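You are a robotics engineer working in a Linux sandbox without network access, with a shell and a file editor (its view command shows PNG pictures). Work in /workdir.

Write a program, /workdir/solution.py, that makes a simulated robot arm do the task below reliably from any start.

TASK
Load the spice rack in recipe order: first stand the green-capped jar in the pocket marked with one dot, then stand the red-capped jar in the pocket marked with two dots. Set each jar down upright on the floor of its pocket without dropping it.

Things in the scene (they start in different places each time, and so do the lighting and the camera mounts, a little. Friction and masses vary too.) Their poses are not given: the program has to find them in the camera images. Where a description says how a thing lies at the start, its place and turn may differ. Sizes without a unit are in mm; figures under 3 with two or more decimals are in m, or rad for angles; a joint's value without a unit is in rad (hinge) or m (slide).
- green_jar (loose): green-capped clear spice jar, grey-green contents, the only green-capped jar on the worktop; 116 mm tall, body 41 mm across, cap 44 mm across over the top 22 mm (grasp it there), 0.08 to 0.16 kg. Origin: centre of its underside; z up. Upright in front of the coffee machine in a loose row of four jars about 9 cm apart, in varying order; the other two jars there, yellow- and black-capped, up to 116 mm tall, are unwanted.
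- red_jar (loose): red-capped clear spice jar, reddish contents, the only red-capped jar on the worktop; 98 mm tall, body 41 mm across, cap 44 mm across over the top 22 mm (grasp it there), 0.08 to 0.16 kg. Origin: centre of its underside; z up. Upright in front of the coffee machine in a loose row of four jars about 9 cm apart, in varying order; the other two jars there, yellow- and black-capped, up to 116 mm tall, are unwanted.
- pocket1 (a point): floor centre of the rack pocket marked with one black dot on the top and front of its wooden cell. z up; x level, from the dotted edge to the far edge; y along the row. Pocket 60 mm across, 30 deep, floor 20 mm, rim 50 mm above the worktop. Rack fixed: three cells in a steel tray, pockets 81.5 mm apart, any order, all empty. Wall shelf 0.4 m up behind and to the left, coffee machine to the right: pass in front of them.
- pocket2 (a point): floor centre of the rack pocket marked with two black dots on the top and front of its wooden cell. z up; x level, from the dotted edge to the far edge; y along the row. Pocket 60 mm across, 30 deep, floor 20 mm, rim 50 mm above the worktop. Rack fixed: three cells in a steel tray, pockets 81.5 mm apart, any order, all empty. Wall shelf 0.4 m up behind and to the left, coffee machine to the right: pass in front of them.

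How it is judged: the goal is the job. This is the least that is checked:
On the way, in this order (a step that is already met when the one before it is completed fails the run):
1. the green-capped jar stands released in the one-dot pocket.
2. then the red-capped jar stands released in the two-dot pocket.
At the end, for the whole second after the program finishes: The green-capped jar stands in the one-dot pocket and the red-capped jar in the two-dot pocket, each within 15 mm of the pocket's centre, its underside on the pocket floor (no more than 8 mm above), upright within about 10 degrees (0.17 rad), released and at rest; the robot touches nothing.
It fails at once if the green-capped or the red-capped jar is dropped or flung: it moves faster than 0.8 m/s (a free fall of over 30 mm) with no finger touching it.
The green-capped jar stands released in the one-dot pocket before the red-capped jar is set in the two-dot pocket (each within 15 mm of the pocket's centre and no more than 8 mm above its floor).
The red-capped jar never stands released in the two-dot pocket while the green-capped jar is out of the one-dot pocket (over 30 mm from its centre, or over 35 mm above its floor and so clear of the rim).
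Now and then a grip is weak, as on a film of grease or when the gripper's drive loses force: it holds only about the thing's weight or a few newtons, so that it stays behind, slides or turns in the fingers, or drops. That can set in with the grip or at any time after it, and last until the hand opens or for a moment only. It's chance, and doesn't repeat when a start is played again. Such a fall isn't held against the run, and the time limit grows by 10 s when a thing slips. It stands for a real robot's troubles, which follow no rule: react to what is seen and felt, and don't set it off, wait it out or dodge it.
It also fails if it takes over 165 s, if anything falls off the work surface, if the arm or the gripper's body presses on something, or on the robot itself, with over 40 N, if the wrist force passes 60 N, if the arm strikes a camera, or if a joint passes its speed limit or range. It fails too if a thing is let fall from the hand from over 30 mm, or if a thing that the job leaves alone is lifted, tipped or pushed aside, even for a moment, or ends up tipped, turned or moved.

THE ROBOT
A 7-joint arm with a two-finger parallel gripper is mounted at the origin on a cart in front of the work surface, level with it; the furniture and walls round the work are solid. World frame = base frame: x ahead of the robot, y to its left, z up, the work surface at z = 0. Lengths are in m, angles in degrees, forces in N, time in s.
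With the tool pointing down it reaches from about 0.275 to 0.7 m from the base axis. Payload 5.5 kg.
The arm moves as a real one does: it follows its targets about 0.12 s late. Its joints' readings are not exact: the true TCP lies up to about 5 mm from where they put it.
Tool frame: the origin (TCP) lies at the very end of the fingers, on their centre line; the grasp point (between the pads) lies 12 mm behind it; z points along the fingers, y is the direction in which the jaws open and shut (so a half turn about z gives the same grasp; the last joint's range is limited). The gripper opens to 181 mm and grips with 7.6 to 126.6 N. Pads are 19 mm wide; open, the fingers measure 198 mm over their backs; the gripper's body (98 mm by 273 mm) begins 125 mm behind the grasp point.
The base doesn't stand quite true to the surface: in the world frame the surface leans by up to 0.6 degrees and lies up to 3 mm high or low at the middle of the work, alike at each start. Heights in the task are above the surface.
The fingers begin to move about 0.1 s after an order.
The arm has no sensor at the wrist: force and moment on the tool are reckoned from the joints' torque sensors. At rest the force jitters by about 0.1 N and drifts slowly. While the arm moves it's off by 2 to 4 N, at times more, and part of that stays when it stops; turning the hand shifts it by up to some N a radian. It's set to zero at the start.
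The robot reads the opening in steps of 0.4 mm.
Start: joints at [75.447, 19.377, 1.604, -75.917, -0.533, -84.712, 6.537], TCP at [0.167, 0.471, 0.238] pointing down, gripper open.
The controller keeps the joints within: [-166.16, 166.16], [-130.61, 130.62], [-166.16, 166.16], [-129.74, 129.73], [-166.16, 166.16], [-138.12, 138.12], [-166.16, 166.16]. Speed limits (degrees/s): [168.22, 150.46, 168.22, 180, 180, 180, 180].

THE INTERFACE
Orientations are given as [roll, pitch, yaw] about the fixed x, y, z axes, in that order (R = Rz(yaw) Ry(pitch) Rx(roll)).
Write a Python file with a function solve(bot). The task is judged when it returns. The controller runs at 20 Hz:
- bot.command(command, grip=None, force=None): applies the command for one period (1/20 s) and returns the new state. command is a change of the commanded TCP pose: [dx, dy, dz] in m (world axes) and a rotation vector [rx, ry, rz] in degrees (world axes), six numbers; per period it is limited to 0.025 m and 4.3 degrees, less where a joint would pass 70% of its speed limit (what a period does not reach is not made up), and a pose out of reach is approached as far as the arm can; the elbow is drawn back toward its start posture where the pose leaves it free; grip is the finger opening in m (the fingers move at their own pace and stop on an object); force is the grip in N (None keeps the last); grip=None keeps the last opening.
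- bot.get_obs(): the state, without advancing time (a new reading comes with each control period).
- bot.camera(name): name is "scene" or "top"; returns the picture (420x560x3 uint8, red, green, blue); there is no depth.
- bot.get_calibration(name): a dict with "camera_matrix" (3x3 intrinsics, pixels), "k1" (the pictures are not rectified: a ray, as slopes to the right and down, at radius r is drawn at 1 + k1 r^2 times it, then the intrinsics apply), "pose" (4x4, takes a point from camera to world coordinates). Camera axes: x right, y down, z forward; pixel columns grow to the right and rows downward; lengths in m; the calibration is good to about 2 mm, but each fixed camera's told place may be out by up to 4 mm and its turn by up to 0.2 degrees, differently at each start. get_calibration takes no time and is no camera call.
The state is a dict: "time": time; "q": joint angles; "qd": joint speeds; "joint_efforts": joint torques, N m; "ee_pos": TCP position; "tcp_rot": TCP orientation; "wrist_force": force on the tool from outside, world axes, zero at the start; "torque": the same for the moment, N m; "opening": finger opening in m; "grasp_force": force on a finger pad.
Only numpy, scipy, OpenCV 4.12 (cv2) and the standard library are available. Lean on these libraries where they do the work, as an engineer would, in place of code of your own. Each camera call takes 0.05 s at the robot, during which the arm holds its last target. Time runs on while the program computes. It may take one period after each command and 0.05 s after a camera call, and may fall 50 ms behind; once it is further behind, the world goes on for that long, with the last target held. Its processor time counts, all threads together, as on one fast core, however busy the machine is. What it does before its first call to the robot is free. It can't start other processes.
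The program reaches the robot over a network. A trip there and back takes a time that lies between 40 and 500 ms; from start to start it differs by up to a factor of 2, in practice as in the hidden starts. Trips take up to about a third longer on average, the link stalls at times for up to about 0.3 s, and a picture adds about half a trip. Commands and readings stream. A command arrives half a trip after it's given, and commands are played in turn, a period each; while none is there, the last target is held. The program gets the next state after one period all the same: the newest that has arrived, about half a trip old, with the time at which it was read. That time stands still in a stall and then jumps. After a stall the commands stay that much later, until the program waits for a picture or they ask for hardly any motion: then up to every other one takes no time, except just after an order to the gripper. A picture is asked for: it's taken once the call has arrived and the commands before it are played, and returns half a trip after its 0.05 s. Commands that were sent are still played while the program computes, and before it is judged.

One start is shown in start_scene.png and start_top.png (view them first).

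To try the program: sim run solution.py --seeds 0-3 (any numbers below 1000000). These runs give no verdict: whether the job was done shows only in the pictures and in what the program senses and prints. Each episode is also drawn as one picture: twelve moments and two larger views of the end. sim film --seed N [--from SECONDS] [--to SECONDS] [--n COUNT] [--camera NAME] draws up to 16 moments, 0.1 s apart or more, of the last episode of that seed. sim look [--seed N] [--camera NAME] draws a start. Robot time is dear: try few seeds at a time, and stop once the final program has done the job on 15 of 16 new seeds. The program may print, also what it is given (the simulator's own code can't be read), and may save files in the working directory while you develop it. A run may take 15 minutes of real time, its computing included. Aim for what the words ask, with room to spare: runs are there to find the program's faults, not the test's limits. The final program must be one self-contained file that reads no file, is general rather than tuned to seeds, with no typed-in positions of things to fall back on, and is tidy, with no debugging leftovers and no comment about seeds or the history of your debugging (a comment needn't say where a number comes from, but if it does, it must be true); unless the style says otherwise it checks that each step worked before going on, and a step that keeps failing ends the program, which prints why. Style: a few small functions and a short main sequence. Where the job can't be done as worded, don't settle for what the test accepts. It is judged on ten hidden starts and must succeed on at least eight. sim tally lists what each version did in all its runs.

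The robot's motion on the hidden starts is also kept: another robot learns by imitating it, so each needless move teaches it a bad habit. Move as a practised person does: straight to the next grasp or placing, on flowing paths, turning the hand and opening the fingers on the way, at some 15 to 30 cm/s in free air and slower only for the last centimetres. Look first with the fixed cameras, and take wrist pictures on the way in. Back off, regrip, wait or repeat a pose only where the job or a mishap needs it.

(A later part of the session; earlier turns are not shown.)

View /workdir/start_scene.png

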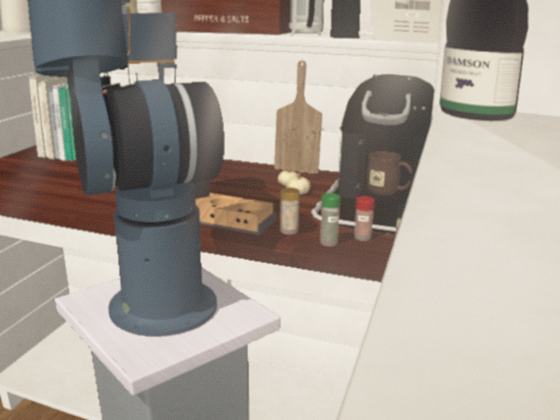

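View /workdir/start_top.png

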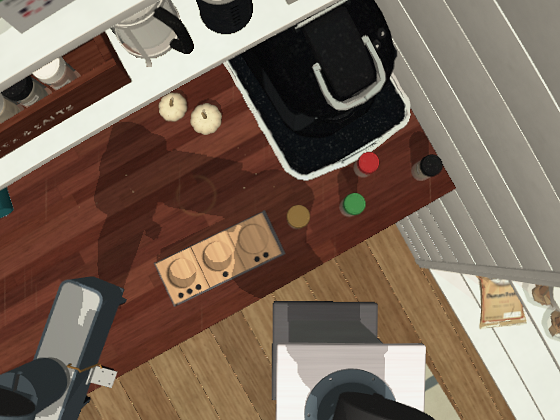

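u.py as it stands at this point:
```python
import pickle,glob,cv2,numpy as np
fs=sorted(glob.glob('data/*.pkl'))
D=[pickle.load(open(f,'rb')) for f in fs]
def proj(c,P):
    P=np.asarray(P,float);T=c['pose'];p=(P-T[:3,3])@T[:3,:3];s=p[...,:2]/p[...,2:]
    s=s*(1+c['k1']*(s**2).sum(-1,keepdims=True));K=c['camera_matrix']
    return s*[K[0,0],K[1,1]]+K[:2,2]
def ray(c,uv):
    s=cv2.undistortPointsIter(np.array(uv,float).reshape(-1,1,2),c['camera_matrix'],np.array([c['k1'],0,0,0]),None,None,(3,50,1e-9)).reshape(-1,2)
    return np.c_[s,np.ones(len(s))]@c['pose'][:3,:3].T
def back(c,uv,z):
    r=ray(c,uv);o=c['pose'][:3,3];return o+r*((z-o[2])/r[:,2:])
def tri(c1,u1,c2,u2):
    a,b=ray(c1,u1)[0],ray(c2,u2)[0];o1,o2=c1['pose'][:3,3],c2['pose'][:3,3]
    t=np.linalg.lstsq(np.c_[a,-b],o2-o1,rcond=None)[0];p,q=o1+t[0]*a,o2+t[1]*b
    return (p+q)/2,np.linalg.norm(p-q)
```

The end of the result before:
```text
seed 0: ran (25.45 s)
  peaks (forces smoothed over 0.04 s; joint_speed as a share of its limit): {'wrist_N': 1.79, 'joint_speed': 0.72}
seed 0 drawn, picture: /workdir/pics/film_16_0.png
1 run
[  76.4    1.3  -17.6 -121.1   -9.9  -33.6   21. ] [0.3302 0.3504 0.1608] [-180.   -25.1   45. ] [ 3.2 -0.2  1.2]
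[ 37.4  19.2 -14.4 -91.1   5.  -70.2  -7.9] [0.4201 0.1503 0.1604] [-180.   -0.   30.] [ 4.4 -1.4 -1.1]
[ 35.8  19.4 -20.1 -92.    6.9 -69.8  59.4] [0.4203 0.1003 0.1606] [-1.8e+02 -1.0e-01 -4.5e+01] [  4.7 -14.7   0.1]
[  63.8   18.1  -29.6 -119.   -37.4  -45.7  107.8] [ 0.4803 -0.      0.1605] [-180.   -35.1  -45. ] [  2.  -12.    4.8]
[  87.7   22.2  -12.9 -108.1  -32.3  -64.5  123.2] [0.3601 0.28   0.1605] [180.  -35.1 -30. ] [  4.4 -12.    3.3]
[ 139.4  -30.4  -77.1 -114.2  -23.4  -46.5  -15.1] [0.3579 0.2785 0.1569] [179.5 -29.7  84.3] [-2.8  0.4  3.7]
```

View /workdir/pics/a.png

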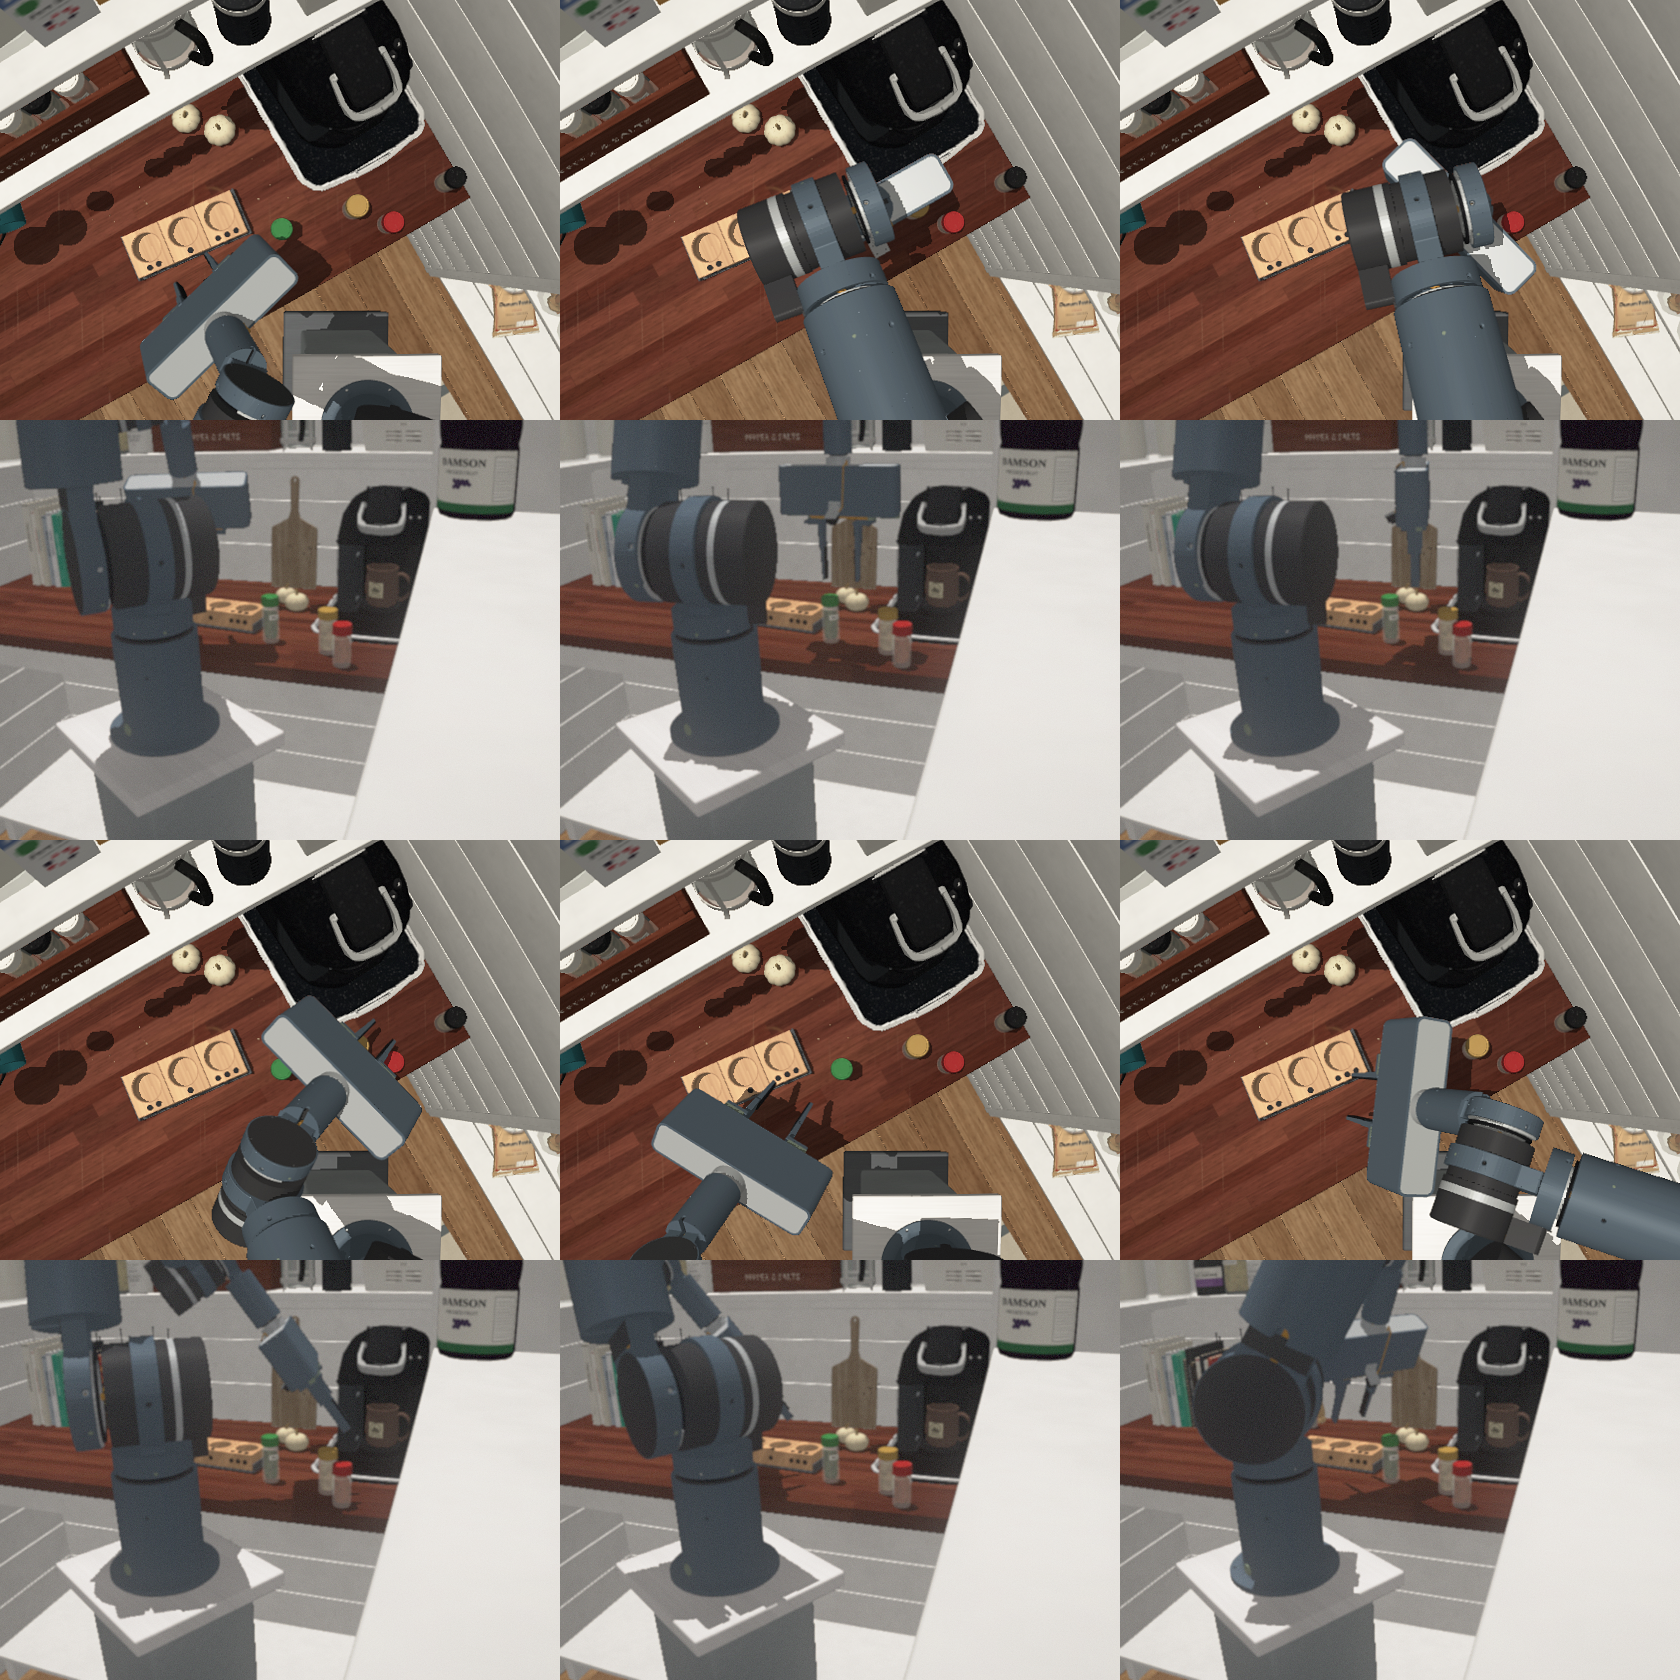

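```bash
cd /workdir; cat > fk.py <<'E'
import pickle,numpy as np,itertools
from scipy.spatial.transform import Rotation as Ro
from scipy.optimize import least_squares
np.set_printoptions(precision=4,suppress=True,linewidth=150)
log,pics,ct,cs=pickle.load(open('ex.pkl','rb'))
Q=np.radians([l[0]['q'] for l in log]);P=np.array([l[0]['ee_pos'] for l in log]);R=Ro.from_euler('xyz',[l[0]['tcp_rot'] for l in log],degrees=True)
best=[]
for sg in itertools.product([1,-1],repeat=7):
    r=Ro.identity(len(Q))
    for i in range(7): r=r*Ro.from_rotvec(np.outer(Q[:,i]*sg[i],[0,1,0] if i%2 else [0,0,1]))
    e=r.inv()*R;best.append(((e*e.mean().inv()).magnitude().std(),sg,e.mean().as_euler('xyz',degrees=True)))
best.sort(key=lambda b:b[0]);print(best[:3]);sg=best[0][1]
r=Ro.identity(len(Q));A=[r.as_matrix()]
for i in range(7):
    r=r*Ro.from_rotvec(np.outer(Q[:,i]*sg[i],[0,1,0] if i%2 else [0,0,1]));A.append(r.as_matrix())
cols=[(0,2),(1,0),(1,1),(2,0),(2,2),(3,0),(3,1),(4,0),(4,2),(5,0),(5,1),(6,0),(6,2),(7,0),(7,1)]
M=np.stack([A[i][:,:,k] for i,k in cols],-1).reshape(-1,len(cols))
x=np.linalg.lstsq(M,P.ravel(),rcond=None)[0];print(dict(zip(cols,x.round(4))),np.abs(M@x-P.ravel()).max())
for l in log[:45]:print(round(l[0]['time'],2),l[0]['ee_pos'],l[1],l[0]['opening'],l[0]['wrist_force'])
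E
python3 fk.py; python3 - <<'E'
import pickle,cv2,numpy as np
log,pics,*_=pickle.load(open('ex.pkl','rb'))
g=lambda i:cv2.resize((255*(i/255.)**.7).astype('uint8'),None,fx=5,fy=5,interpolation=cv2.INTER_CUBIC)[...,::-1]
cv2.imwrite('pics/a.png',np.hstack([g(pics[1][1][:200,200:360]),g(pics[2][1][:200,240:340]),g(pics[3][1][:200,230:360])]))
from u import *
a=np.radians(29);R=np.array([[np.cos(a),-np.sin(a),0],[np.sin(a),np.cos(a),0],[0,0,1]])
# static-feature scatter between starts
def ortho(d,z,x0,y0,n=160):
    X,Y=np.meshgrid(x0+np.arange(-n//2,n//2)*.001,y0+np.arange(-n//2,n//2)*.001);uv=proj(d['top'][1],np.dstack([X,Y,X*0+z])).astype('f4')
    g=cv2.remap(d['top'][0],uv[...,0],uv[...,1],cv2.INTER_CUBIC)[...,2].astype('f4');return g
for d in D:
    o=[]
    for z,x,y in((.28,.64,.03),(0.02,.5,.11),(.03,.62,.35),(0,.12,0)):
        m=cv2.matchTemplate(ortho(d,z,x,y),ortho(D[4],z,x,y,110),cv2.TM_CCOEFF_NORMED);_,v,_,l=cv2.minMaxLoc(m);o.append((l[0]-25,l[1]-25,round(v,2)))
    print(o)
E
```

View /workdir/pics/a.png

```text
[(np.float64(2.2520927944324514e-16), (1, 1, 1, -1, 1, -1, 1), array([  -0.,    0., -180.])), (np.float64(0.13294919993048693), (1, 1, 1, 1, -1, 1, 1), array([ 16.5247,  22.5344, 169.446 ])), (np.float64(0.13679008938478654), (-1, -1, -1, 1, 1, -1, -1), array([-148.8873,   20.1053,  103.5896]))]
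{(0, 2): np.float64(0.3215), (1, 0): np.float64(0.0), (1, 1): np.float64(0.0998), (2, 0): np.float64(-0.0), (2, 2): np.float64(0.4307), (3, 0): np.float64(-0.0), (3, 1): np.float64(-0.089), (4, 0): np.float64(0.0), (4, 2): np.float64(0.3527), (5, 0): np.float64(-0.0), (5, 1): np.float64(-0.0638), (6, 0): np.float64(-0.0), (6, 2): np.float64(0.456), (7, 0): np.float64(0.0), (7, 1): np.float64(0.0)} 8.881784197001252e-16
0.0 [0.167  0.471  0.2381] [0.1675 0.4706 0.2378] 0.180695 [0. 0. 0.]
0.0 [0.167  0.471  0.2381] [0.169  0.4694 0.2371] 0.180695 [0. 0. 0.]
0.0 [0.167  0.471  0.2381] [0.1715 0.4676 0.2359] 0.180695 [0. 0. 0.]
0.0 [0.167  0.471  0.2381] [0.1749 0.4651 0.2343] 0.180695 [0. 0. 0.]
0.0 [0.167  0.471  0.2381] [0.179  0.462  0.2323] 0.180695 [0. 0. 0.]
0.05 [0.167  0.471  0.2381] [0.1839 0.4584 0.2299] 0.180695 [ 0.0023 -0.0037  0.0117]
0.1 [0.167  0.471  0.2381] [0.1895 0.4543 0.2273] 0.180695 [ 0.0389 -0.0394 -0.0516]
0.15 [0.167 0.471 0.238] [0.1956 0.4498 0.2244] 0.180695 [0.0045 0.021  0.0021]
0.2 [0.167 0.471 0.238] [0.2022 0.4449 0.2212] 0.180695 [-0.0735 -0.0294 -0.0581]
0.25 [0.167  0.471  0.2381] [0.2092 0.4396 0.2178] 0.180695 [-0.0306 -0.0756 -0.0426]
0.29 [0.167 0.471 0.238] [0.2167 0.4341 0.2143] 0.180695 [ 0.0415 -0.1001 -0.0418]
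0.35 [0.167  0.471  0.2381] [0.2244 0.4284 0.2106] 0.180695 [ 0.0348  0.0338 -0.0512]
0.39 [0.167  0.4713 0.2382] [0.2323 0.4225 0.2068] 0.17821 [-0.1826 -1.3398 -0.1086]
0.45 [0.1681 0.4733 0.2384] [0.2403 0.4165 0.2029] 0.16898 [-0.8752  0.8031  0.4825]
0.49 [0.1697 0.473  0.2375] [0.2485 0.4105 0.199 ] 0.160815 [-1.32    1.5291 -0.3401]
0.55 [0.1735 0.4697 0.2353] [0.2566 0.4045 0.1951] 0.14839 [-1.2134  0.5428 -0.5217]
0.59 [0.1769 0.4666 0.2336] [0.2647 0.3985 0.1913] 0.139515 [-0.5535  1.1385 -2.0577]
0.65 [0.1823 0.4625 0.2312] [0.2726 0.3926 0.1875] 0.12673500000000001 [0.2051 0.6909 0.9033]
0.7 [0.1872 0.4588 0.2289] [0.2803 0.3869 0.1838] 0.11573 [-0.8708  0.9525 -0.3414]
0.75 [0.1925 0.4547 0.2263] [0.2877 0.3814 0.1802] 0.10508 [-0.444   1.7578 -0.4504]
0.8 [0.1988 0.4501 0.2235] [0.2948 0.3761 0.1769] 0.094075 [-0.2079  1.7499  0.507 ]
0.85 [0.2058 0.445  0.2204] [0.3014 0.3712 0.1737] 0.08307 [1.0255 0.4369 1.58  ]
0.9 [0.2131 0.4396 0.2172] [0.3075 0.3667 0.1708] 0.07455 [0.6179 0.9133 0.2746]
0.95 [0.2208 0.4339 0.2137] [0.313  0.3626 0.1681] 0.07171 [ 0.5648 -0.3956  1.0376]
1.0 [0.2286 0.428  0.2101] [0.3179 0.359  0.1658] 0.070645 [1.4942 0.6776 0.2583]
1.05 [0.2362 0.422  0.2067] [0.3221 0.3559 0.1638] 0.07029 [ 1.1029 -0.091   0.6681]
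1.1 [0.244  0.4166 0.2033] [0.3254 0.3534 0.1622] 0.069935 [ 0.9225 -0.1902  1.1723]
1.15 [0.2519 0.4111 0.1996] [0.3279 0.3515 0.161 ] 0.069935 [ 1.5604 -0.1886  0.945 ]
1.2 [0.26   0.4051 0.1958] [0.3295 0.3504 0.1603] 0.069935 [2.2664 0.7324 1.2901]
1.25 [0.2679 0.399  0.192 ] [0.33 0.35 0.16] 0.069935 [ 1.7047 -1.6037  2.5238]
1.3 [0.2758 0.393  0.1883] [0.33 0.35 0.16] 0.069935 [ 0.6718 -0.9469  3.1415]
1.35 [0.2834 0.3872 0.1847] [0.33 0.35 0.16] 0.069935 [ 1.39   -1.6895  2.2858]
1.39 [0.2895 0.3827 0.1819] [0.33 0.35 0.16] 0.069935 [2.2506 0.3313 0.2144]
1.45 [0.2972 0.3768 0.1781] [0.33 0.35 0.16] 0.069935 [ 2.7435 -0.9168  2.1067]
1.5 [0.3031 0.3723 0.175 ] [0.33 0.35 0.16] 0.069935 [ 2.5022 -0.2524  2.097 ]
1.55 [0.3084 0.3682 0.1722] [0.33 0.35 0.16] 0.069935 [ 1.8702 -1.278   2.373 ]
1.6 [0.3132 0.3646 0.1696] [0.33 0.35 0.16] 0.069935 [ 2.5258 -0.0731  2.0072]
1.65 [0.3175 0.3612 0.1673] [0.33 0.35 0.16] 0.069935 [ 4.6112 -0.648   1.4923]
3.32 [0.3303 0.3503 0.1608] [0.3302 0.3496 0.16  ] 0.069935 [ 3.1141 -0.2857  1.156 ]
3.37 [0.3303 0.3504 0.1608] [0.3307 0.3485 0.16  ] 0.069935 [ 3.1081 -0.3369  1.2109]
3.41 [0.3303 0.3504 0.1608] [0.3314 0.3468 0.16  ] 0.069935 [ 3.0714 -0.3105  1.1598]
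3.47 [0.3302 0.3503 0.1608] [0.3325 0.3444 0.16  ] 0.069935 [ 3.0671 -0.2197  1.1261]
3.52 [0.3303 0.3503 0.1608] [0.3339 0.3414 0.16  ] 0.069935 [ 3.0374 -0.2658  1.1926]
3.57 [0.3302 0.3504 0.1608] [0.3355 0.3378 0.16  ] 0.069935 [ 3.0602 -0.2622  1.2538]
3.62 [0.3302 0.3503 0.1608] [0.3373 0.3338 0.16  ] 0.069935 [ 3.0459 -0.2664  1.2577]
[(-1, 4, 0.99), (-1, 5, 0.96), (-2, 5, 0.89), (-2, 4, 0.91)]
[(4, 0, 0.97), (4, 0, 0.96), (4, 1, 0.98), (3, -19, 0.89)]
[(2, -3, 0.99), (2, -3, 0.96), (0, -2, 0.97), (1, -13, 0.89)]
[(5, 1, 0.98), (5, 1, 0.95), (5, 3, 0.97), (3, -2, 0.92)]
[(0, 0, 1.0), (0, 0, 1.0), (0, 0, 1.0), (0, 0, 1.0)]
[(-3, 1, 0.99), (-4, 1, 0.96), (-4, 0, 0.94), (-4, 2, 0.91)]
[(3, -1, 0.99), (3, -1, 0.88), (2, 0, 0.96), (1, -4, 0.91)]
[(3, 0, 0.99), (3, 1, 0.94), (2, 2, 0.95), (3, -1, 0.94)]
[(7, 1, 0.99), (6, 1, 0.88), (7, 2, 0.98), (5, 1, 0.91)]
[(1, -1, 0.99), (0, -1, 0.96), (0, 0, 0.97), (-1, -3, 0.92)]
[(1, 1, 0.99), (2, 2, 0.96), (1, 2, 0.99), (1, 2, 0.96)]
[(-3, 0, 0.95), (-4, -1, 0.95), (-4, 0, 0.96), (-5, -3, 0.9)]
[(1, 2, 0.99), (1, 2, 0.96), (1, 3, 0.92), (0, 3, 0.92)]
[(3, 0, 0.99), (3, 0, 0.96), (3, 1, 0.98), (3, -24, 0.91)]
```

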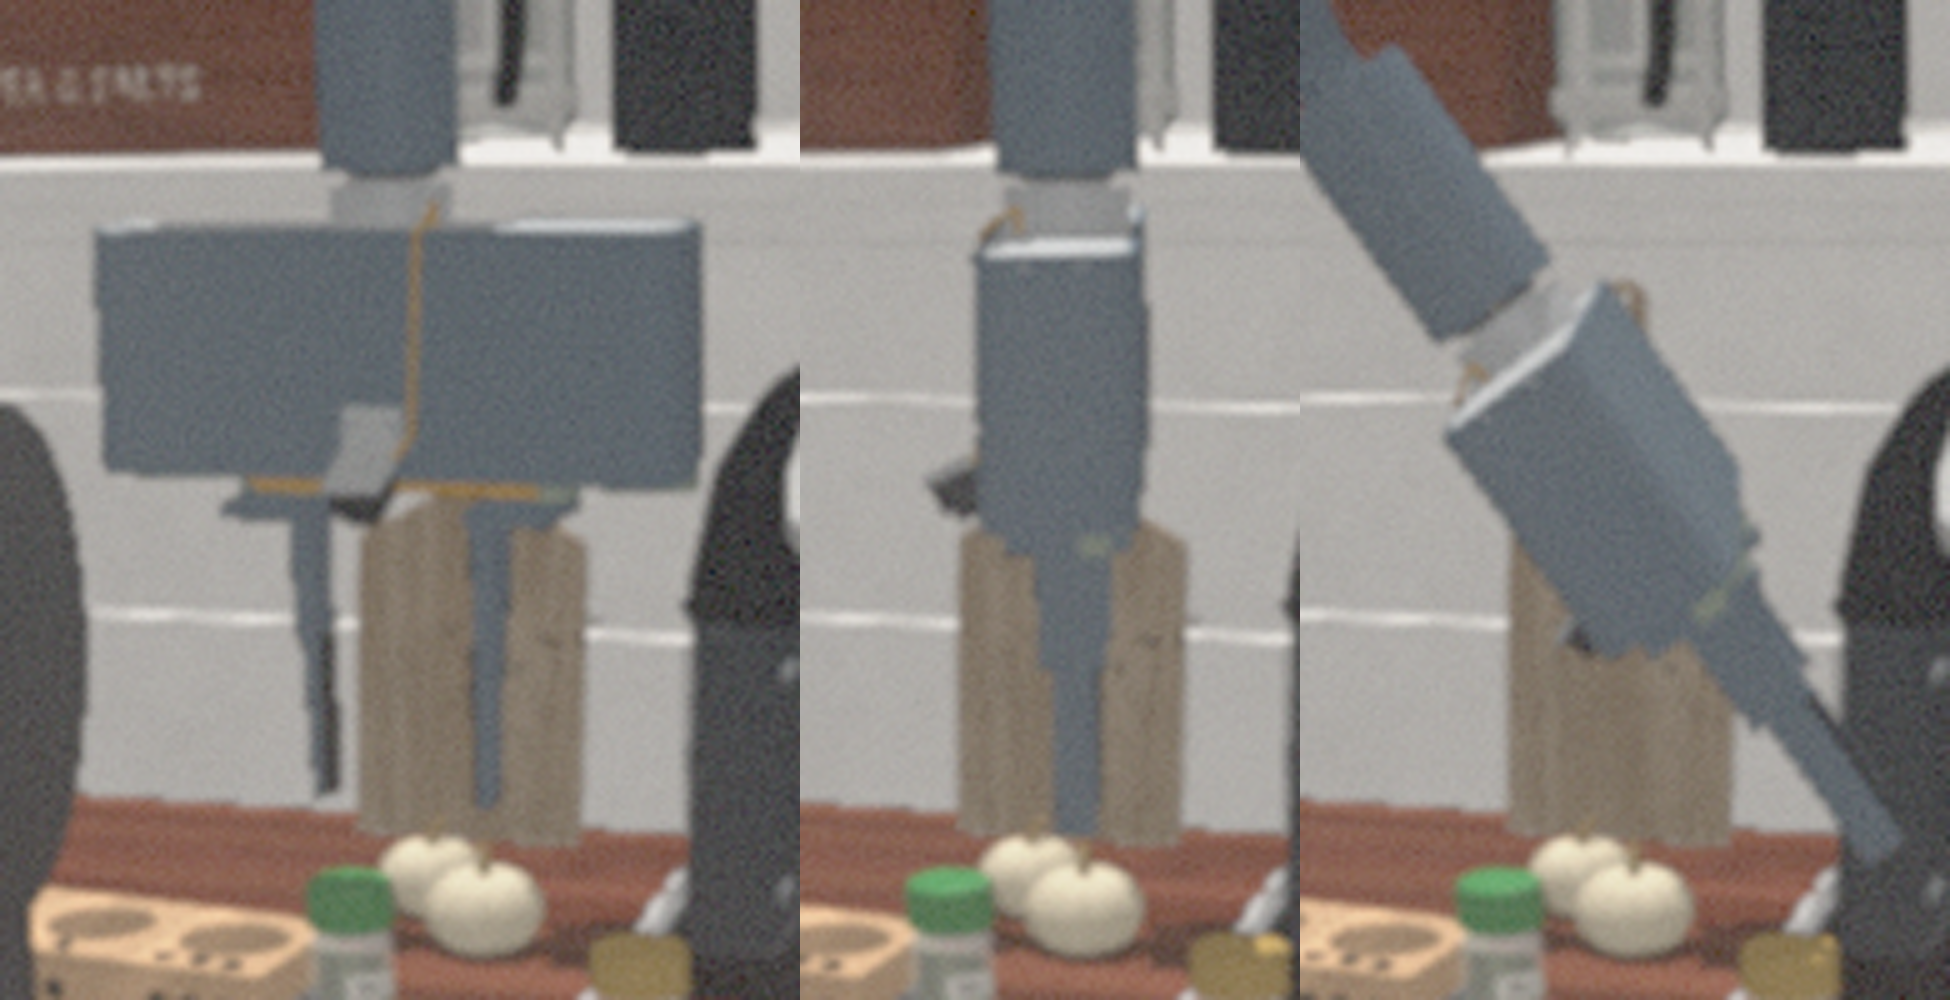

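```bash
cd /workdir; cat >> u.py <<'E'
a=np.radians(29);RM=np.array([[np.cos(a),-np.sin(a),0],[np.sin(a),np.cos(a),0],[0,0,1]])
def ortho(im,c,z,u0=.28,u1=.68,v0=-.44,v1=.36,res=.001):
    U,V=np.meshgrid(np.arange(u1,u0,-res),np.arange(v1,v0,-res),indexing='ij')
    uv=proj(c,np.dstack([U,V,U*0+z])@RM.T).astype('f4');return cv2.remap(im,uv[...,0],uv[...,1],cv2.INTER_CUBIC)
E
python3 - <<'E'
from u import *
from scipy.cluster.hierarchy import fclusterdata
np.set_printoptions(precision=1,suppress=True,linewidth=150)
outs=[]
for d in D:
    o=ortho(*d['top'],.05);r=o[...,0].astype('f4')+1;g=o[...,1].astype('f4')+1
    cl=cv2.morphologyEx(r,cv2.MORPH_CLOSE,cv2.getStructuringElement(2,(17,17)))
    clg=cv2.morphologyEx(g,cv2.MORPH_CLOSE,cv2.getStructuringElement(2,(17,17)))
    m=(r<.55*cl)&(clg>.55*cl)
    m=cv2.morphologyEx(m.astype('u1'),cv2.MORPH_OPEN,cv2.getStructuringElement(2,(7,7)))
    n,l,s,c=cv2.connectedComponentsWithStats(m)
    k=(s[:,4]>45)&(s[:,4]<200)&(c[:,0]<480)&(c[:,1]>130)&(c[:,1]<350)
    print(k.sum(),s[k,4])
    P=c[k]
    if k.sum()==6:
        lab=fclusterdata(P,30,'distance');C=np.array([P[lab==i].mean(0) for i in (1,2,3)]);C=C[C[:,0].argsort()]
        e=(C[2]-C[0]);print(np.linalg.norm(np.diff(C,axis=0),axis=1),np.degrees(np.arctan2(e[1],e[0])),.68-C[1,1]/1e3,.36-C[1,0]/1e3);e/=np.linalg.norm(e);nrm=np.array([-e[1],e[0]])
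        M=np.c_[e/4,nrm/4,C.mean(0)-e*140-nrm*110];outs.append(cv2.warpAffine(o,M,(1120,560),flags=cv2.WARP_INVERSE_MAP|cv2.INTER_CUBIC))
av=np.mean(outs,0).astype('u1')
for x in(-81.5,0,81.5):cv2.circle(av,(int((140+x)*4),(110-42)*4),120,(0,0,255),1)
cv2.imwrite('pics/a.png',av[...,::-1])
E
```

View /workdir/pics/a.png

```text
6 [ 96  91  97  95 101  95]
[81.6 81.6] -8.691116405890966 0.5062405419489318 0.11516940631664899
6 [107 103 113  91 101  85]
[81.3 81.6] 5.444856325730889 0.5074601769911504 0.14264601769911503
7 [142  96 107  87  96  91  98]
7 [67 88 93 99 81 74 86]
6 [101  88  84  84  87  77]
[81.5 81. ] 1.290676474898059 0.4518333333333334 0.0576666666666667
3 [81 85 51]
6 [88 91 87 79 74 78]
[81.5 81.6] -0.22369789153929942 0.38513924050632914 0.008481012658227816
0 []
6 [81 83 84 77 77 91]
[81.6 81.3] -5.960861849449995 0.41951948051948057 0.01980519480519477
7 [ 50  83  89 100  97  92  92]
6 [ 96 108  98 102  91  94]
[81.5 81.3] 3.322292283034151 0.5190196078431373 0.12677450980392155
6 [89 94 91 95 98 85]
[81.3 81.5] 5.142799775707374 0.5205259329642788 0.15051772012448703
0 []
7 [105  81  95  87  88  85  59]
```

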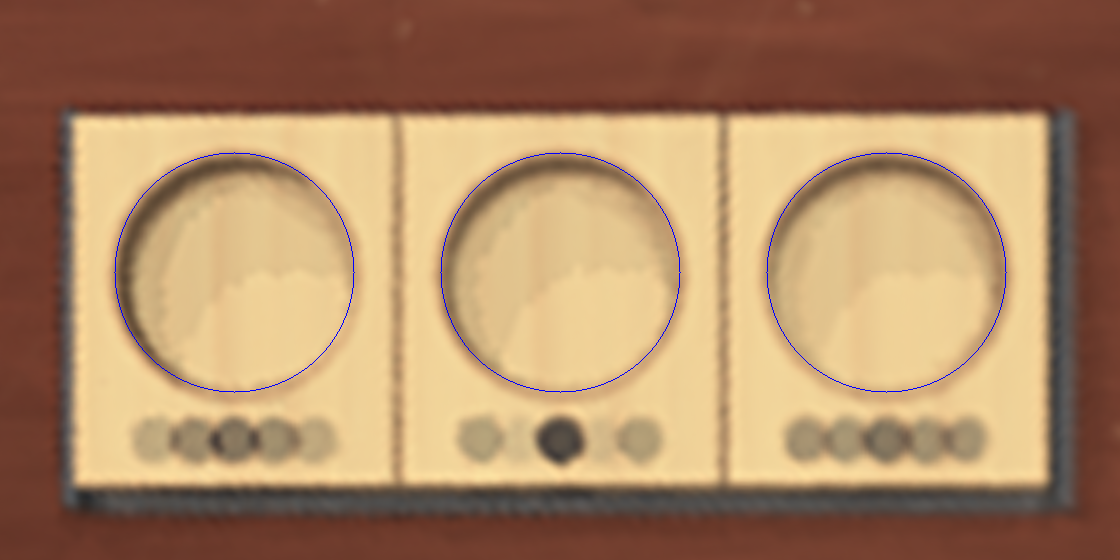

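```bash
cd /workdir; cat > solution.py <<'E'
"""Stand the green-capped jar in the one-dot pocket, then the red-capped one in the two-dot pocket.

Everything is planned in the kitchen frame: the base frame turned square to the worktop (x to the
back wall, y to the left). A hand pose is [x, y, z, heading, lean] of the point between the pads.
The hand leans back about its jaw axis, which keeps its wide body off the wall and the coffee
machine and lets the top camera see the cap it holds.
"""
from itertools import permutations, product

import cv2
import numpy as np
from scipy.ndimage import map_coordinates, maximum_filter
from scipy.optimize import minimize
from scipy.spatial.transform import Rotation

DT = 0.05
KITCHEN = Rotation.from_euler("z", 29, degrees=True)
HEIGHT = {"green": 0.116, "red": 0.098, "yellow": 0.116, "black": 0.116}
CAP_RADIUS, CAP_HALF = 0.022, 0.011
FLOOR, RIM = 0.020, 0.050
CELL_PITCH, DOT_PITCH, DOTS_TO_POCKET = 0.0815, 0.020, 0.042
OPEN, GRIP_FORCE = 0.072, 15.0
PAD_TO_TCP, PAD_TO_WRIST, SHOULDER = 0.015, 0.441, np.array([0, 0, 0.32])
FAST, NEAR, TOUCH = 0.28, 0.10, 0.02          # m/s
TURN_SPEED = 60.0                             # degrees/s
UP = np.array([0, 0, 1.0, 0, 0])

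# Keep-out boxes round the built-in furniture: low corner, high corner, padding.
FURNITURE = [([0.08, -1.0, -1.0], [1.0, -0.426, 2.0], 0),      # side wall
             ([0.53, -0.5, -1.0], [1.0, -0.165, 0.34], 0),     # coffee machine
             ([0.67, -0.5, 0.38], [1.0, 1.0, 2.0], 0)]         # wall shelf and what stands on it

# The worktop is mapped from above on this grid.
PIXEL = 0.002
GRID = np.dstack(np.meshgrid(np.arange(0.29, 0.68, PIXEL), np.arange(-0.45, 0.40, PIXEL), indexing="ij"))


class Failure(Exception):
    """A step did not work."""


# ---------------------------------------------------------------- seeing

def snapshot(bot, name="top"):
    return bot.camera(name), bot.get_calibration(name)


def plan_view(picture, z):
    """The picture resampled on GRID, true to scale for things at height z."""
    image, calibration = picture
    pose, k = calibration["pose"], calibration["camera_matrix"]
    points = np.dstack([GRID, np.full(GRID.shape[:2], z)]) @ KITCHEN.as_matrix().T
    rays = (points - pose[:3, 3]) @ pose[:3, :3]
    slopes = rays[..., :2] / rays[..., 2:]
    slopes *= 1 + calibration["k1"] * (slopes ** 2).sum(-1, keepdims=True)
    pixels = (slopes * np.diag(k)[:2] + k[:2, 2]).astype(np.float32)
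    return cv2.remap(image, pixels, None, cv2.INTER_LINEAR).astype(np.float32) + 1


def sample(image, points):
    cells = (points - GRID[0, 0]) / PIXEL
    return map_coordinates(image, np.moveaxis(cells, -1, 0), order=1)


def find_pockets(picture):
    """Fit the rack's six dots; returns {number of dots: pocket centre (x, y)}."""
    view = cv2.GaussianBlur(plan_view(picture, RIM), (0, 0), 0.7)
    light = np.log(view[..., 1])
    ring = cv2.circle(np.zeros((11, 11), np.uint8), (5, 5), 4, 1)
    dots = np.clip(cv2.morphologyEx(light, cv2.MORPH_ERODE, ring) - light, 0, 0.6)
    dots *= cv2.blur(view[..., 1], (9, 9)) > 1.15 * cv2.blur(view[..., 2], (9, 9))
    dots = cv2.GaussianBlur(dots, (0, 0), 1.0)

    def layout(order):
        return np.array([(order.index(n) - order.index(1)) * CELL_PITCH + (i - (n - 1) / 2) * DOT_PITCH
                         for n in order for i in range(n)])

    def match(fits, order):
        along = np.stack([-np.sin(fits[..., 2]), np.cos(fits[..., 2])], -1)
        return sample(dots, fits[..., None, :2] + layout(order)[:, None] * along[..., None, :])

    peaks = GRID[(dots == maximum_filter(dots, 5)) & (dots > 0.05)]
    if len(peaks) < 6:
        raise Failure("the rack's dots are not in sight")
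    fits = np.array([(*p, a) for p in peaks for a in np.radians(np.arange(-30, 30.1, 0.5))])
    scores = {order: np.sqrt(match(fits, order)).sum(-1) for order in permutations((1, 2, 3))}
    order = max(scores, key=lambda o: scores[o].max())
    guess = fits[scores[order].argmax()]
    fit = minimize(lambda f: -match(f, order).sum(), guess, method="Nelder-Mead",
                   options={"initial_simplex": guess + np.r_[[[0, 0, 0]], np.diag([0.001, 0.001, 0.01])]}).x
    if match(fit, order).min() < 0.02:
        raise Failure("the rack's dots can't be told apart")
    turn = Rotation.from_euler("z", fit[2])
    return {n: fit[:2] + turn.apply([DOTS_TO_POCKET, (order.index(n) - order.index(1)) * CELL_PITCH, 0])[:2]
            for n in order}


def find_cap(picture, colour, z, near=None):
    """Centre (x, y) of the cap, taken to be at height z, or None if it is not in sight."""
    r, g, b = cv2.split(plan_view(picture, z))
    mask = {"green": (g > 1.35 * r) & (g > 1.25 * b) & (g > 30),
            "red": (r > 2.6 * g) & (b > 0.85 * g) & (r > 50),
            "yellow": (g > 0.62 * r) & (g < 0.92 * r) & (b < 0.68 * g) & (r > 50),
            "black": (r < 1.35 * g) & (np.maximum(r, g) < 62)}[colour].astype(np.float32)
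    radii = np.hypot(*np.mgrid[-16:17, -16:17]) * PIXEL
    disc, ring = radii <= CAP_RADIUS, (radii > CAP_RADIUS + 0.004) & (radii < CAP_RADIUS + 0.010)
    score = cv2.filter2D(mask, -1, disc / disc.sum() - ring / ring.sum())
    if near is not None:
        score[np.linalg.norm(GRID - near[:2], axis=-1) > 0.03] = 0
    if score.max() < 0.45:
        return None
    peak = GRID[np.unravel_index(score.argmax(), score.shape)]
    return GRID[(mask > 0) & (np.linalg.norm(GRID - peak, axis=-1) < CAP_RADIUS + 0.005)].mean(0)


def find_jars(picture):
    """Cap centres (x, y, z) of the jars that are in sight."""
    caps = {c: find_cap(picture, c, h - CAP_HALF) for c, h in HEIGHT.items()}
    return {c: np.r_[xy, HEIGHT[c] - CAP_HALF] for c, xy in caps.items() if xy is not None}


# ---------------------------------------------------------------- planning

def orientation(poses):
    heading, lean = poses[..., 3], poses[..., 4]
    return Rotation.from_euler("ZYX", np.stack([heading, -lean, np.full_like(lean, 180)], -1), degrees=True)


def hand_spheres():
    """The hand as spheres (x, y, z, radius) in the tool frame, about the point between the pads."""
    fingers = [(0, s * (OPEN / 2 + 0.002), z, 0.010 - 0.08 * z)
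               for s in (-1, 1) for z in np.linspace(0.008, -0.11, 8)]
    body = [(x, y, z, 0.006) for x, y, z in
            product((-0.032, 0.032), np.linspace(-0.133, 0.133, 11), (-0.126, -0.165, -0.235))]
    rest = [(-0.048, 0, -0.135, 0.022), (0, 0, -0.30, 0.04), (0, 0, -PAD_TO_WRIST, 0.12)]
    return np.array(fingers + body + rest)


def clearance(poses, spheres, obstacles):
    """For each pose, the least gap between the spheres and the obstacles."""
    points = spheres[:, :3] @ orientation(poses).as_matrix().transpose(0, 2, 1) + poses[:, None, :3]
    gaps = [np.linalg.norm(points - np.clip(points, low, high), axis=-1) - padding - spheres[:, 3]
            for low, high, padding in obstacles]
    return np.min(gaps, axis=(0, 2))


def obstacles_for(jars):
    return FURNITURE + [(cap * [1, 1, 0], cap - [0, 0, 0.004], CAP_RADIUS) for cap in jars]


def pose_costs(poses, obstacles):
    """Low where the hand has room and the wrist is at an easy distance from the shoulder."""
    wrist = poses[:, :3] + orientation(poses).apply([0, 0, -PAD_TO_WRIST])
    reach = np.linalg.norm(wrist - SHOULDER, axis=1)
    gap = clearance(poses, hand_spheres(), obstacles)
    return (np.maximum(0, 0.03 - gap) / 0.005) ** 2 + (np.maximum(0, abs(reach - 0.56) - 0.14) / 0.01) ** 2


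def choose_hand(cap, seat, obstacles):
    """Grasp and release poses with the same lean, so that the jar stays upright between them."""
    headings = np.arange(-100.0, -14, 5)
    best = []
    for lean in (35, 40, 45):
        picks, places = (np.array([[*p, h, lean] for h in headings]) for p in (cap, seat))
        cost = (pose_costs(picks, obstacles)[:, None] + pose_costs(places, obstacles)
                + ((headings[:, None] - headings) / 40) ** 2 + ((headings + 45) / 40) ** 2 + (lean - 35) / 10)
        i, j = np.unravel_index(cost.argmin(), cost.shape)
        best.append((cost[i, j], picks[i], places[j]))
    return min(best, key=lambda b: b[0])[1:]


def trajectory(start, legs):
    """One pose a period along the (pose, speed) legs, with the corners and the ends smoothed."""
    poses = np.array([start] + [pose for pose, _ in legs])
    steps = np.diff(poses, axis=0)
    spans = np.maximum(np.linalg.norm(steps[:, :3], axis=1) / [speed for _, speed in legs],
                       np.linalg.norm(steps[:, 3:], axis=1) / TURN_SPEED)
    times = np.r_[0, np.cumsum(spans)]
    window = np.hanning(11)[1:-1]
    lead = (len(window) - 1) * DT
    ticks = np.arange(DT - lead, times[-1] + lead + DT, DT)
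    return np.stack([np.convolve(np.interp(ticks, times, column), window / window.sum(), "valid")
                     for column in poses.T], axis=1)


def route(start, goal, height, obstacles):
    """Legs up to `height`, across and to above the goal, bowed toward the robot if that gives room."""
    first, last = (np.r_[p[:2], max(p[2], height), p[3:]] for p in (start, goal))
    middles = [(first + last) / 2 - [bow, 0, 0, 0, 0] for bow in (0, 0.025, 0.05, 0.075, 0.1)]

    def cost(middle):
        poses = np.r_[np.linspace(first, middle, 7), np.linspace(middle, last, 7)]
        return pose_costs(poses, obstacles).mean() + 10 * (middles[0][0] - middle[0])

    return [(first, 0.7 * FAST), (min(middles, key=cost), FAST), (last, FAST)]


def carry_height(start, goal, jars):
    """How high the jar's underside must pass: over the rack, and over any jar near the way."""
    way = np.linspace(start[:2], goal[:2], 30)
    tops = [cap[2] + CAP_HALF for cap in jars if np.linalg.norm(way - cap[:2], axis=1).min() < 0.07]
    return max([RIM] + tops) + 0.025


# ---------------------------------------------------------------- moving

class Arm:
    """Streams poses to the robot and remembers the last one commanded."""

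    def __init__(self, bot):
        self.bot, self.state = bot, bot.get_obs()
        self.pose = self.measured()

    def measured(self):
        turn = KITCHEN.inv() * Rotation.from_euler("xyz", self.state["tcp_rot"], degrees=True)
        heading, pitch, _ = turn.as_euler("ZYX", degrees=True)
        return np.r_[KITCHEN.inv().apply(self.state["ee_pos"]) - turn.apply([0, 0, PAD_TO_TCP]), heading, -pitch]

    def step(self, pose, grip=None):
        old, new = orientation(self.pose), orientation(pose)
        shift = pose[:3] - self.pose[:3] + new.apply([0, 0, PAD_TO_TCP]) - old.apply([0, 0, PAD_TO_TCP])
        turn = (new * old.inv()).as_rotvec(degrees=True)
        self.state = self.bot.command(KITCHEN.apply([shift, turn]).ravel(), grip=grip, force=GRIP_FORCE)
        self.pose = pose

    def move(self, legs, grip=None, until=lambda: False):
        """Follow the legs; returns True if `until` ended the move early."""
        for pose in trajectory(self.pose, legs):
            self.step(pose, grip)
            if until():
                return True
        return False

    def hold(self, seconds, grip=None):
        for _ in range(round(seconds / DT)):
            self.step(self.pose, grip)

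    def look(self):
        picture = snapshot(self.bot)
        self.state = self.bot.get_obs()
        return picture

    def empty(self):
        return self.state["opening"] < 0.036


def pick(arm, grasp, obstacles):
    arm.move(route(arm.pose, grasp, 0.165, obstacles) + [(grasp + 0.025 * UP, FAST), (grasp, NEAR)], grip=OPEN)
    arm.hold(0.4, grip=0.03)
    return arm.look()


def load(arm, colour, jars, pocket):
    cap = jars.pop(colour)
    obstacles = obstacles_for(jars.values())
    seat = np.r_[pocket, FLOOR + cap[2]]
    grasp, release = choose_hand(cap, seat, obstacles)
    pic = pick(arm, grasp, obstacles)
    print(colour, grasp.round(3), release.round(3), 'open', arm.state["opening"], 'track', (arm.measured()-grasp).round(4))
    seen = find_cap(pic, colour, cap[2], cap)
    print(' at grasp', None if seen is None else ((seen - cap[:2])*1e3).round(1))
    hover = release + (RIM - FLOOR + 0.012) * UP
    arm.move(route(arm.pose, hover, cap[2] + carry_height(cap, seat, jars.values()), obstacles) + [(hover, 0.7 * FAST)])
    arm.hold(0.1)
    seen = find_cap(arm.look(), colour, hover[2], hover)
    print(' at hover', None if seen is None else ((seen - pocket)*1e3).round(1), arm.state["opening"], (arm.measured()-hover).round(4))
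    if seen is not None:
        release[:2] += pocket - seen
    arm.move([(np.r_[release[:2], hover[2] - 0.008, release[3:]], NEAR), (release + 0.006 * UP, NEAR), (release - 0.003 * UP, TOUCH)])
    arm.hold(0.6)
    arm.hold(0.3, grip=OPEN)
    seen = find_cap(arm.look(), colour, seat[2], seat)
    print(' at release', None if seen is None else ((seen - pocket)*1e3).round(1))
    jars[colour] = seat


def solve(bot):
    picture = snapshot(bot)
    arm = Arm(bot)
    pockets, jars = find_pockets(picture), find_jars(picture)
    load(arm, "green", jars, pockets[1])
    load(arm, "red", jars, pockets[2])
    arm.move([(arm.pose + 0.06 * UP, FAST)])
E
cat > off.py <<'E'
from u import *
import solution as S,time,sys
from scipy.spatial.transform import Rotation as Ro
np.set_printoptions(precision=3,suppress=True,linewidth=170)
SG=[1,1,1,-1,1,-1,1];OFF=np.array([[0,0,.3215],[0,.0998,0],[0,0,.4307],[0,-.089,0],[0,0,.3527],[0,-.0638,0],[0,0,.456],[0,0,0]])
Q0=np.radians([75.447,19.377,1.604,-75.917,-0.533,-84.712,6.537]);LIM=np.array([166,130.6,166,129.7,166,138,166]);VL=np.array([168,150,168,180,180,180,180])
def fk(q):
    R=np.eye(3);p=OFF[0].copy();ax=[];ps=[]
    for i in range(7):
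        a=np.array([0,1.,0] if i%2 else [0,0,1.])*SG[i];ax.append(R@a);ps.append(p.copy());R=R@cv2.Rodrigues(a*q[i])[0];p=p+R@OFF[i+1]
    ax=np.array(ax);J=np.r_[np.cross(ax,p-np.array(ps)).T,ax.T]
    return p,R@np.diag([-1,-1,1]),J,np.array(ps)
def ik(q,p,R,k=.05):
    for it in range(3):
        p0,R0,J,_=fk(q);e=np.r_[p-p0,cv2.Rodrigues(R@R0.T)[0].ravel()];Ji=np.linalg.pinv(J)
        q=q+Ji@e+(k*(np.eye(7)-Ji@J)@(Q0-q) if it==0 else 0)
    return q
if __name__=='__main__':
    log=pickle.load(open('ex.pkl','rb'))[0]
    for k in(0,.02,.05,.1,.3):
        q=Q0.copy();out=[]
        for i,l in enumerate(log):
            q=ik(q,l[1],Ro.from_rotvec(l[2]).as_matrix(),k)
            if i in(37,85,123,171,219):out.append(np.degrees(q[[0,2,3]]).round(0))
        print(k,*out)
    ims=[]
    for d in D:
        t=time.process_time();pk=S.find_pockets(d['top']);t1=time.process_time();j=S.find_jars(d['top']);t2=time.process_time()
        print(round(t1-t,3),round(t2-t1,3),list(j))
        o=ortho(*d['top'],.075).copy()
        for n,p in pk.items():cv2.putText(o,str(n),(int((.36-p[1])*1e3)-8,int((.68-p[0])*1e3)+8),0,.8,(0,0,255),2)
        for n,p in j.items():cv2.putText(o,n[0],(int((.36-p[1])*1e3)-8,int((.68-p[0])*1e3)+6),0,.8,(255,255,255),2)
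        ims.append(cv2.resize(o,None,fx=.6,fy=.6,interpolation=cv2.INTER_AREA))
    ims+=[ims[0]*0]*(-len(ims)%3)
    cv2.imwrite('pics/a.png',np.vstack([np.hstack(ims[i:i+3]) for i in range(0,len(ims),3)])[...,::-1])
E
python3 off.py
```

View /workdir/pics/a.png

```text
0 [  77.  -18. -121.] [ 42. -21. -89.] [ 47. -38. -87.] [  81.  -61. -110.] [112. -59. -95.]
0.02 [  76.  -17. -121.] [ 41. -19. -90.] [ 45. -35. -88.] [  81.  -60. -110.] [112. -61. -95.]
0.05 [  75.  -16. -121.] [ 40. -19. -90.] [ 44. -33. -89.] [  81.  -62. -109.] [113. -63. -94.]
0.1 [  74.  -16. -122.] [ 40. -18. -90.] [ 44. -33. -89.] [  82.  -65. -108.] [113. -62. -95.]
0.3 [  74.  -15. -122.] [ 40. -18. -90.] [ 44. -33. -89.] [  81.  -67. -107.] [112. -60. -95.]
0.014 0.046 ['green', 'red', 'yellow', 'black']
0.013 0.036 ['green', 'red', 'yellow', 'black']
0.011 0.037 ['green', 'red', 'yellow', 'black']
0.012 0.037 ['green', 'red', 'yellow', 'black']
0.013 0.036 ['green', 'red', 'yellow', 'black']
0.012 0.037 ['green', 'red', 'yellow', 'black']
0.012 0.038 ['green', 'red', 'yellow', 'black']
0.013 0.037 ['green', 'red', 'yellow', 'black']
0.013 0.037 ['green', 'red', 'yellow', 'black']
0.011 0.036 ['green', 'red', 'yellow', 'black']
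0.013 0.038 ['green', 'red', 'yellow', 'black']
0.012 0.038 ['green', 'red', 'yellow', 'black']
0.012 0.038 ['green', 'red', 'yellow', 'black']
0.011 0.036 ['green', 'red', 'yellow', 'black']
```

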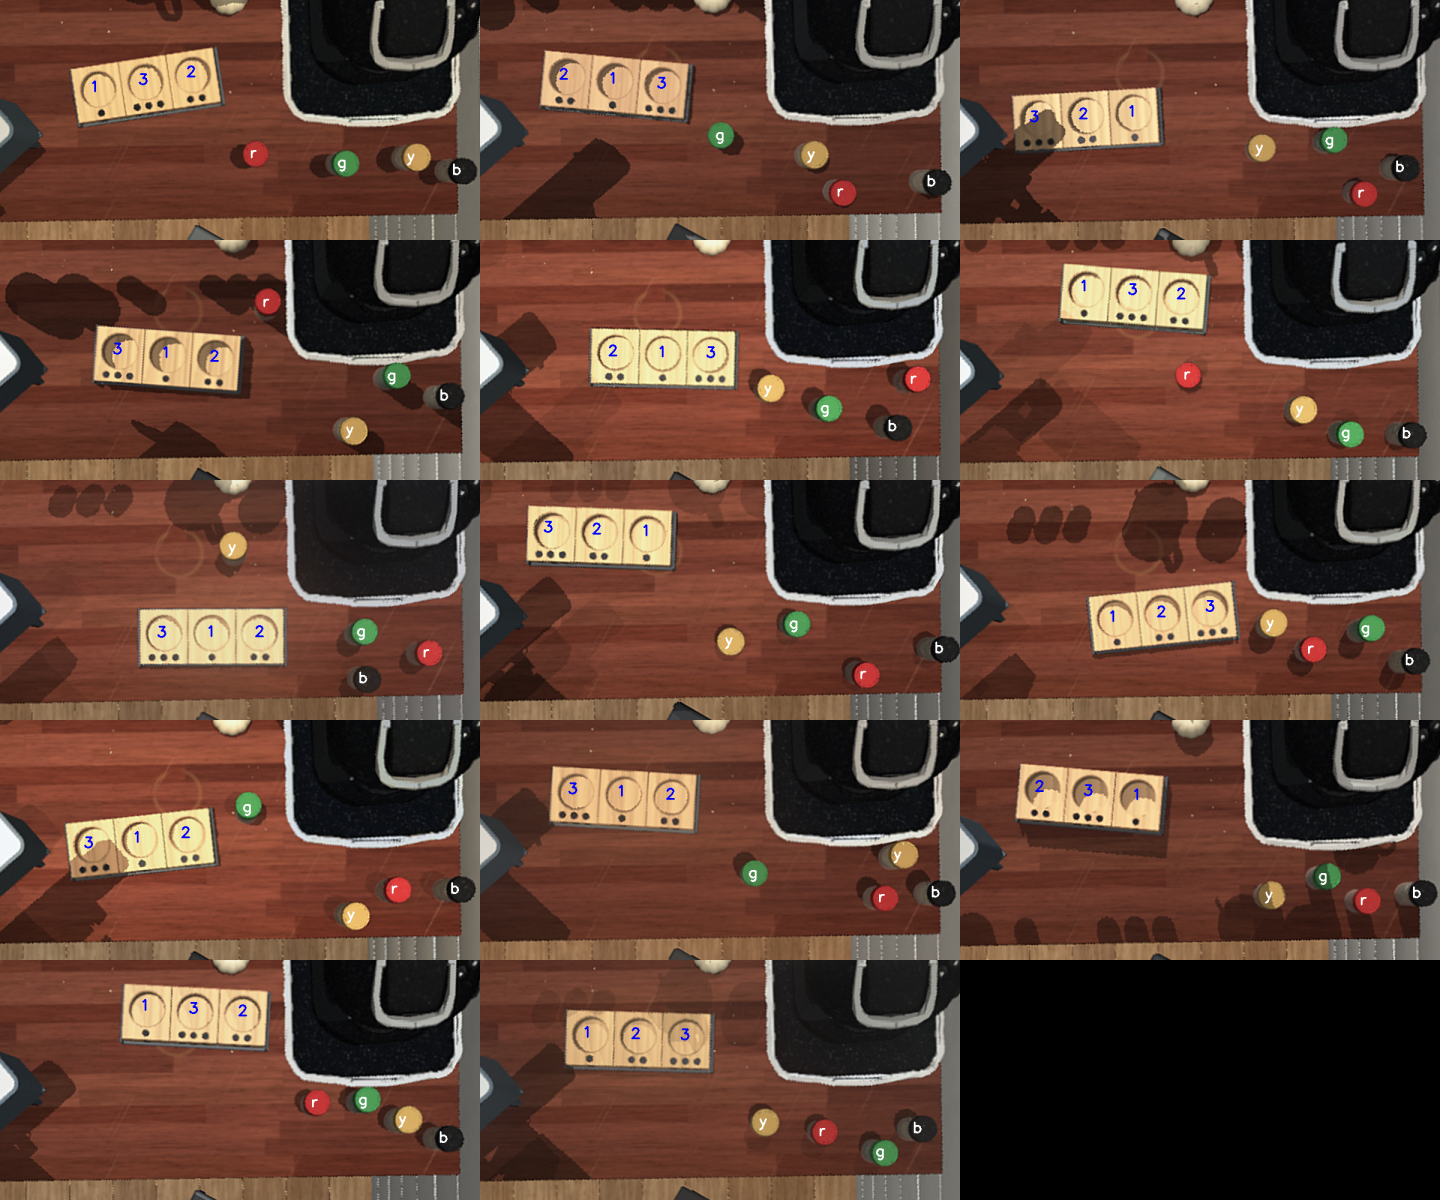

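```bash
cd /workdir; cat > ns.py <<'E'
from off import *
log=pickle.load(open('ex.pkl','rb'))[0]
for w in([0,0,1,0,0,0,0],[1,1,1,1,1,1,0],[0,0,1,0,1,0,0]):
  for k in(.02,.05,.1,.3):
    q=Q0.copy();out=[]
    for i,l in enumerate(log):
        R=Ro.from_rotvec(l[2]).as_matrix()
        for it in range(3):
            p0,R0,J,_=fk(q);e=np.r_[l[1]-p0,cv2.Rodrigues(R@R0.T)[0].ravel()];Ji=np.linalg.pinv(J)
            q=q+Ji@e+(k*(np.eye(7)-Ji@J)@((Q0-q)*w) if it==0 else 0)
        if i in(37,85,123,171,219):out.append(np.degrees(q[[0,2,3]]).round(0))
    print(w,k,*out)
print([np.round(log[i][0]['q'][[0,2,3]]) for i in(37,85,123,171,219)])
E
python3 ns.py
```

```text
[0, 0, 1, 0, 0, 0, 0] 0.02 [  73.  -14. -122.] [ 36. -12. -92.] [ 36. -20. -92.] [  60.  -25. -120.] [  78.   -1. -111.]
[0, 0, 1, 0, 0, 0, 0] 0.05 [  68.  -10. -123.] [ 30.  -5. -94.] [ 27.  -9. -95.] [  43.   -6. -125.] [  70.    9. -114.]
[0, 0, 1, 0, 0, 0, 0] 0.1 [  63.   -5. -124.] [ 27.  -1. -95.] [ 23.  -3. -97.] [  38.   -0. -126.] [  72.    7. -113.]
[0, 0, 1, 0, 0, 0, 0] 0.3 [  58.    1. -125.] [ 25.   2. -96.] [ 20.   1. -98.] [  36.    1. -127.] [  76.    2. -112.]
[1, 1, 1, 1, 1, 1, 0] 0.02 [  76.  -17. -121.] [ 42. -20. -89.] [ 43. -32. -89.] [  77.  -47. -114.] [  98.  -27. -104.]
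[1, 1, 1, 1, 1, 1, 0] 0.05 [  75.  -16. -121.] [ 42. -20. -89.] [ 41. -27. -90.] [  70.  -37. -117.] [  86.  -11. -109.]
[1, 1, 1, 1, 1, 1, 0] 0.1 [  74.  -15. -122.] [ 42. -20. -89.] [ 39. -25. -91.] [  66.  -33. -118.] [  84.   -9. -109.]
[1, 1, 1, 1, 1, 1, 0] 0.3 [  74.  -15. -122.] [ 41. -20. -89.] [ 38. -23. -91.] [  64.  -30. -119.] [  84.   -8. -109.]
[0, 0, 1, 0, 1, 0, 0] 0.02 [  73.  -14. -122.] [ 35. -12. -92.] [ 35. -19. -92.] [  62.  -27. -120.] [  84.   -8. -109.]
[0, 0, 1, 0, 1, 0, 0] 0.05 [  68.  -10. -123.] [ 30.  -5. -94.] [ 27.  -8. -95.] [  47.  -10. -124.] [  76.    2. -112.]
[0, 0, 1, 0, 1, 0, 0] 0.1 [  64.   -5. -124.] [ 27.  -0. -95.] [ 22.  -2. -97.] [  44.   -7. -124.] [  79.   -1. -111.]
[0, 0, 1, 0, 1, 0, 0] 0.3 [  57.    1. -125.] [ 25.   2. -96.] [ 19.   1. -98.] [  45.   -8. -124.] [  85.   -9. -109.]
[array([  77.,  -16., -118.]), array([ 40., -17., -92.]), array([ 38., -22., -91.]), array([  63.,  -29., -118.]), array([  87.,  -13., -109.])]
```

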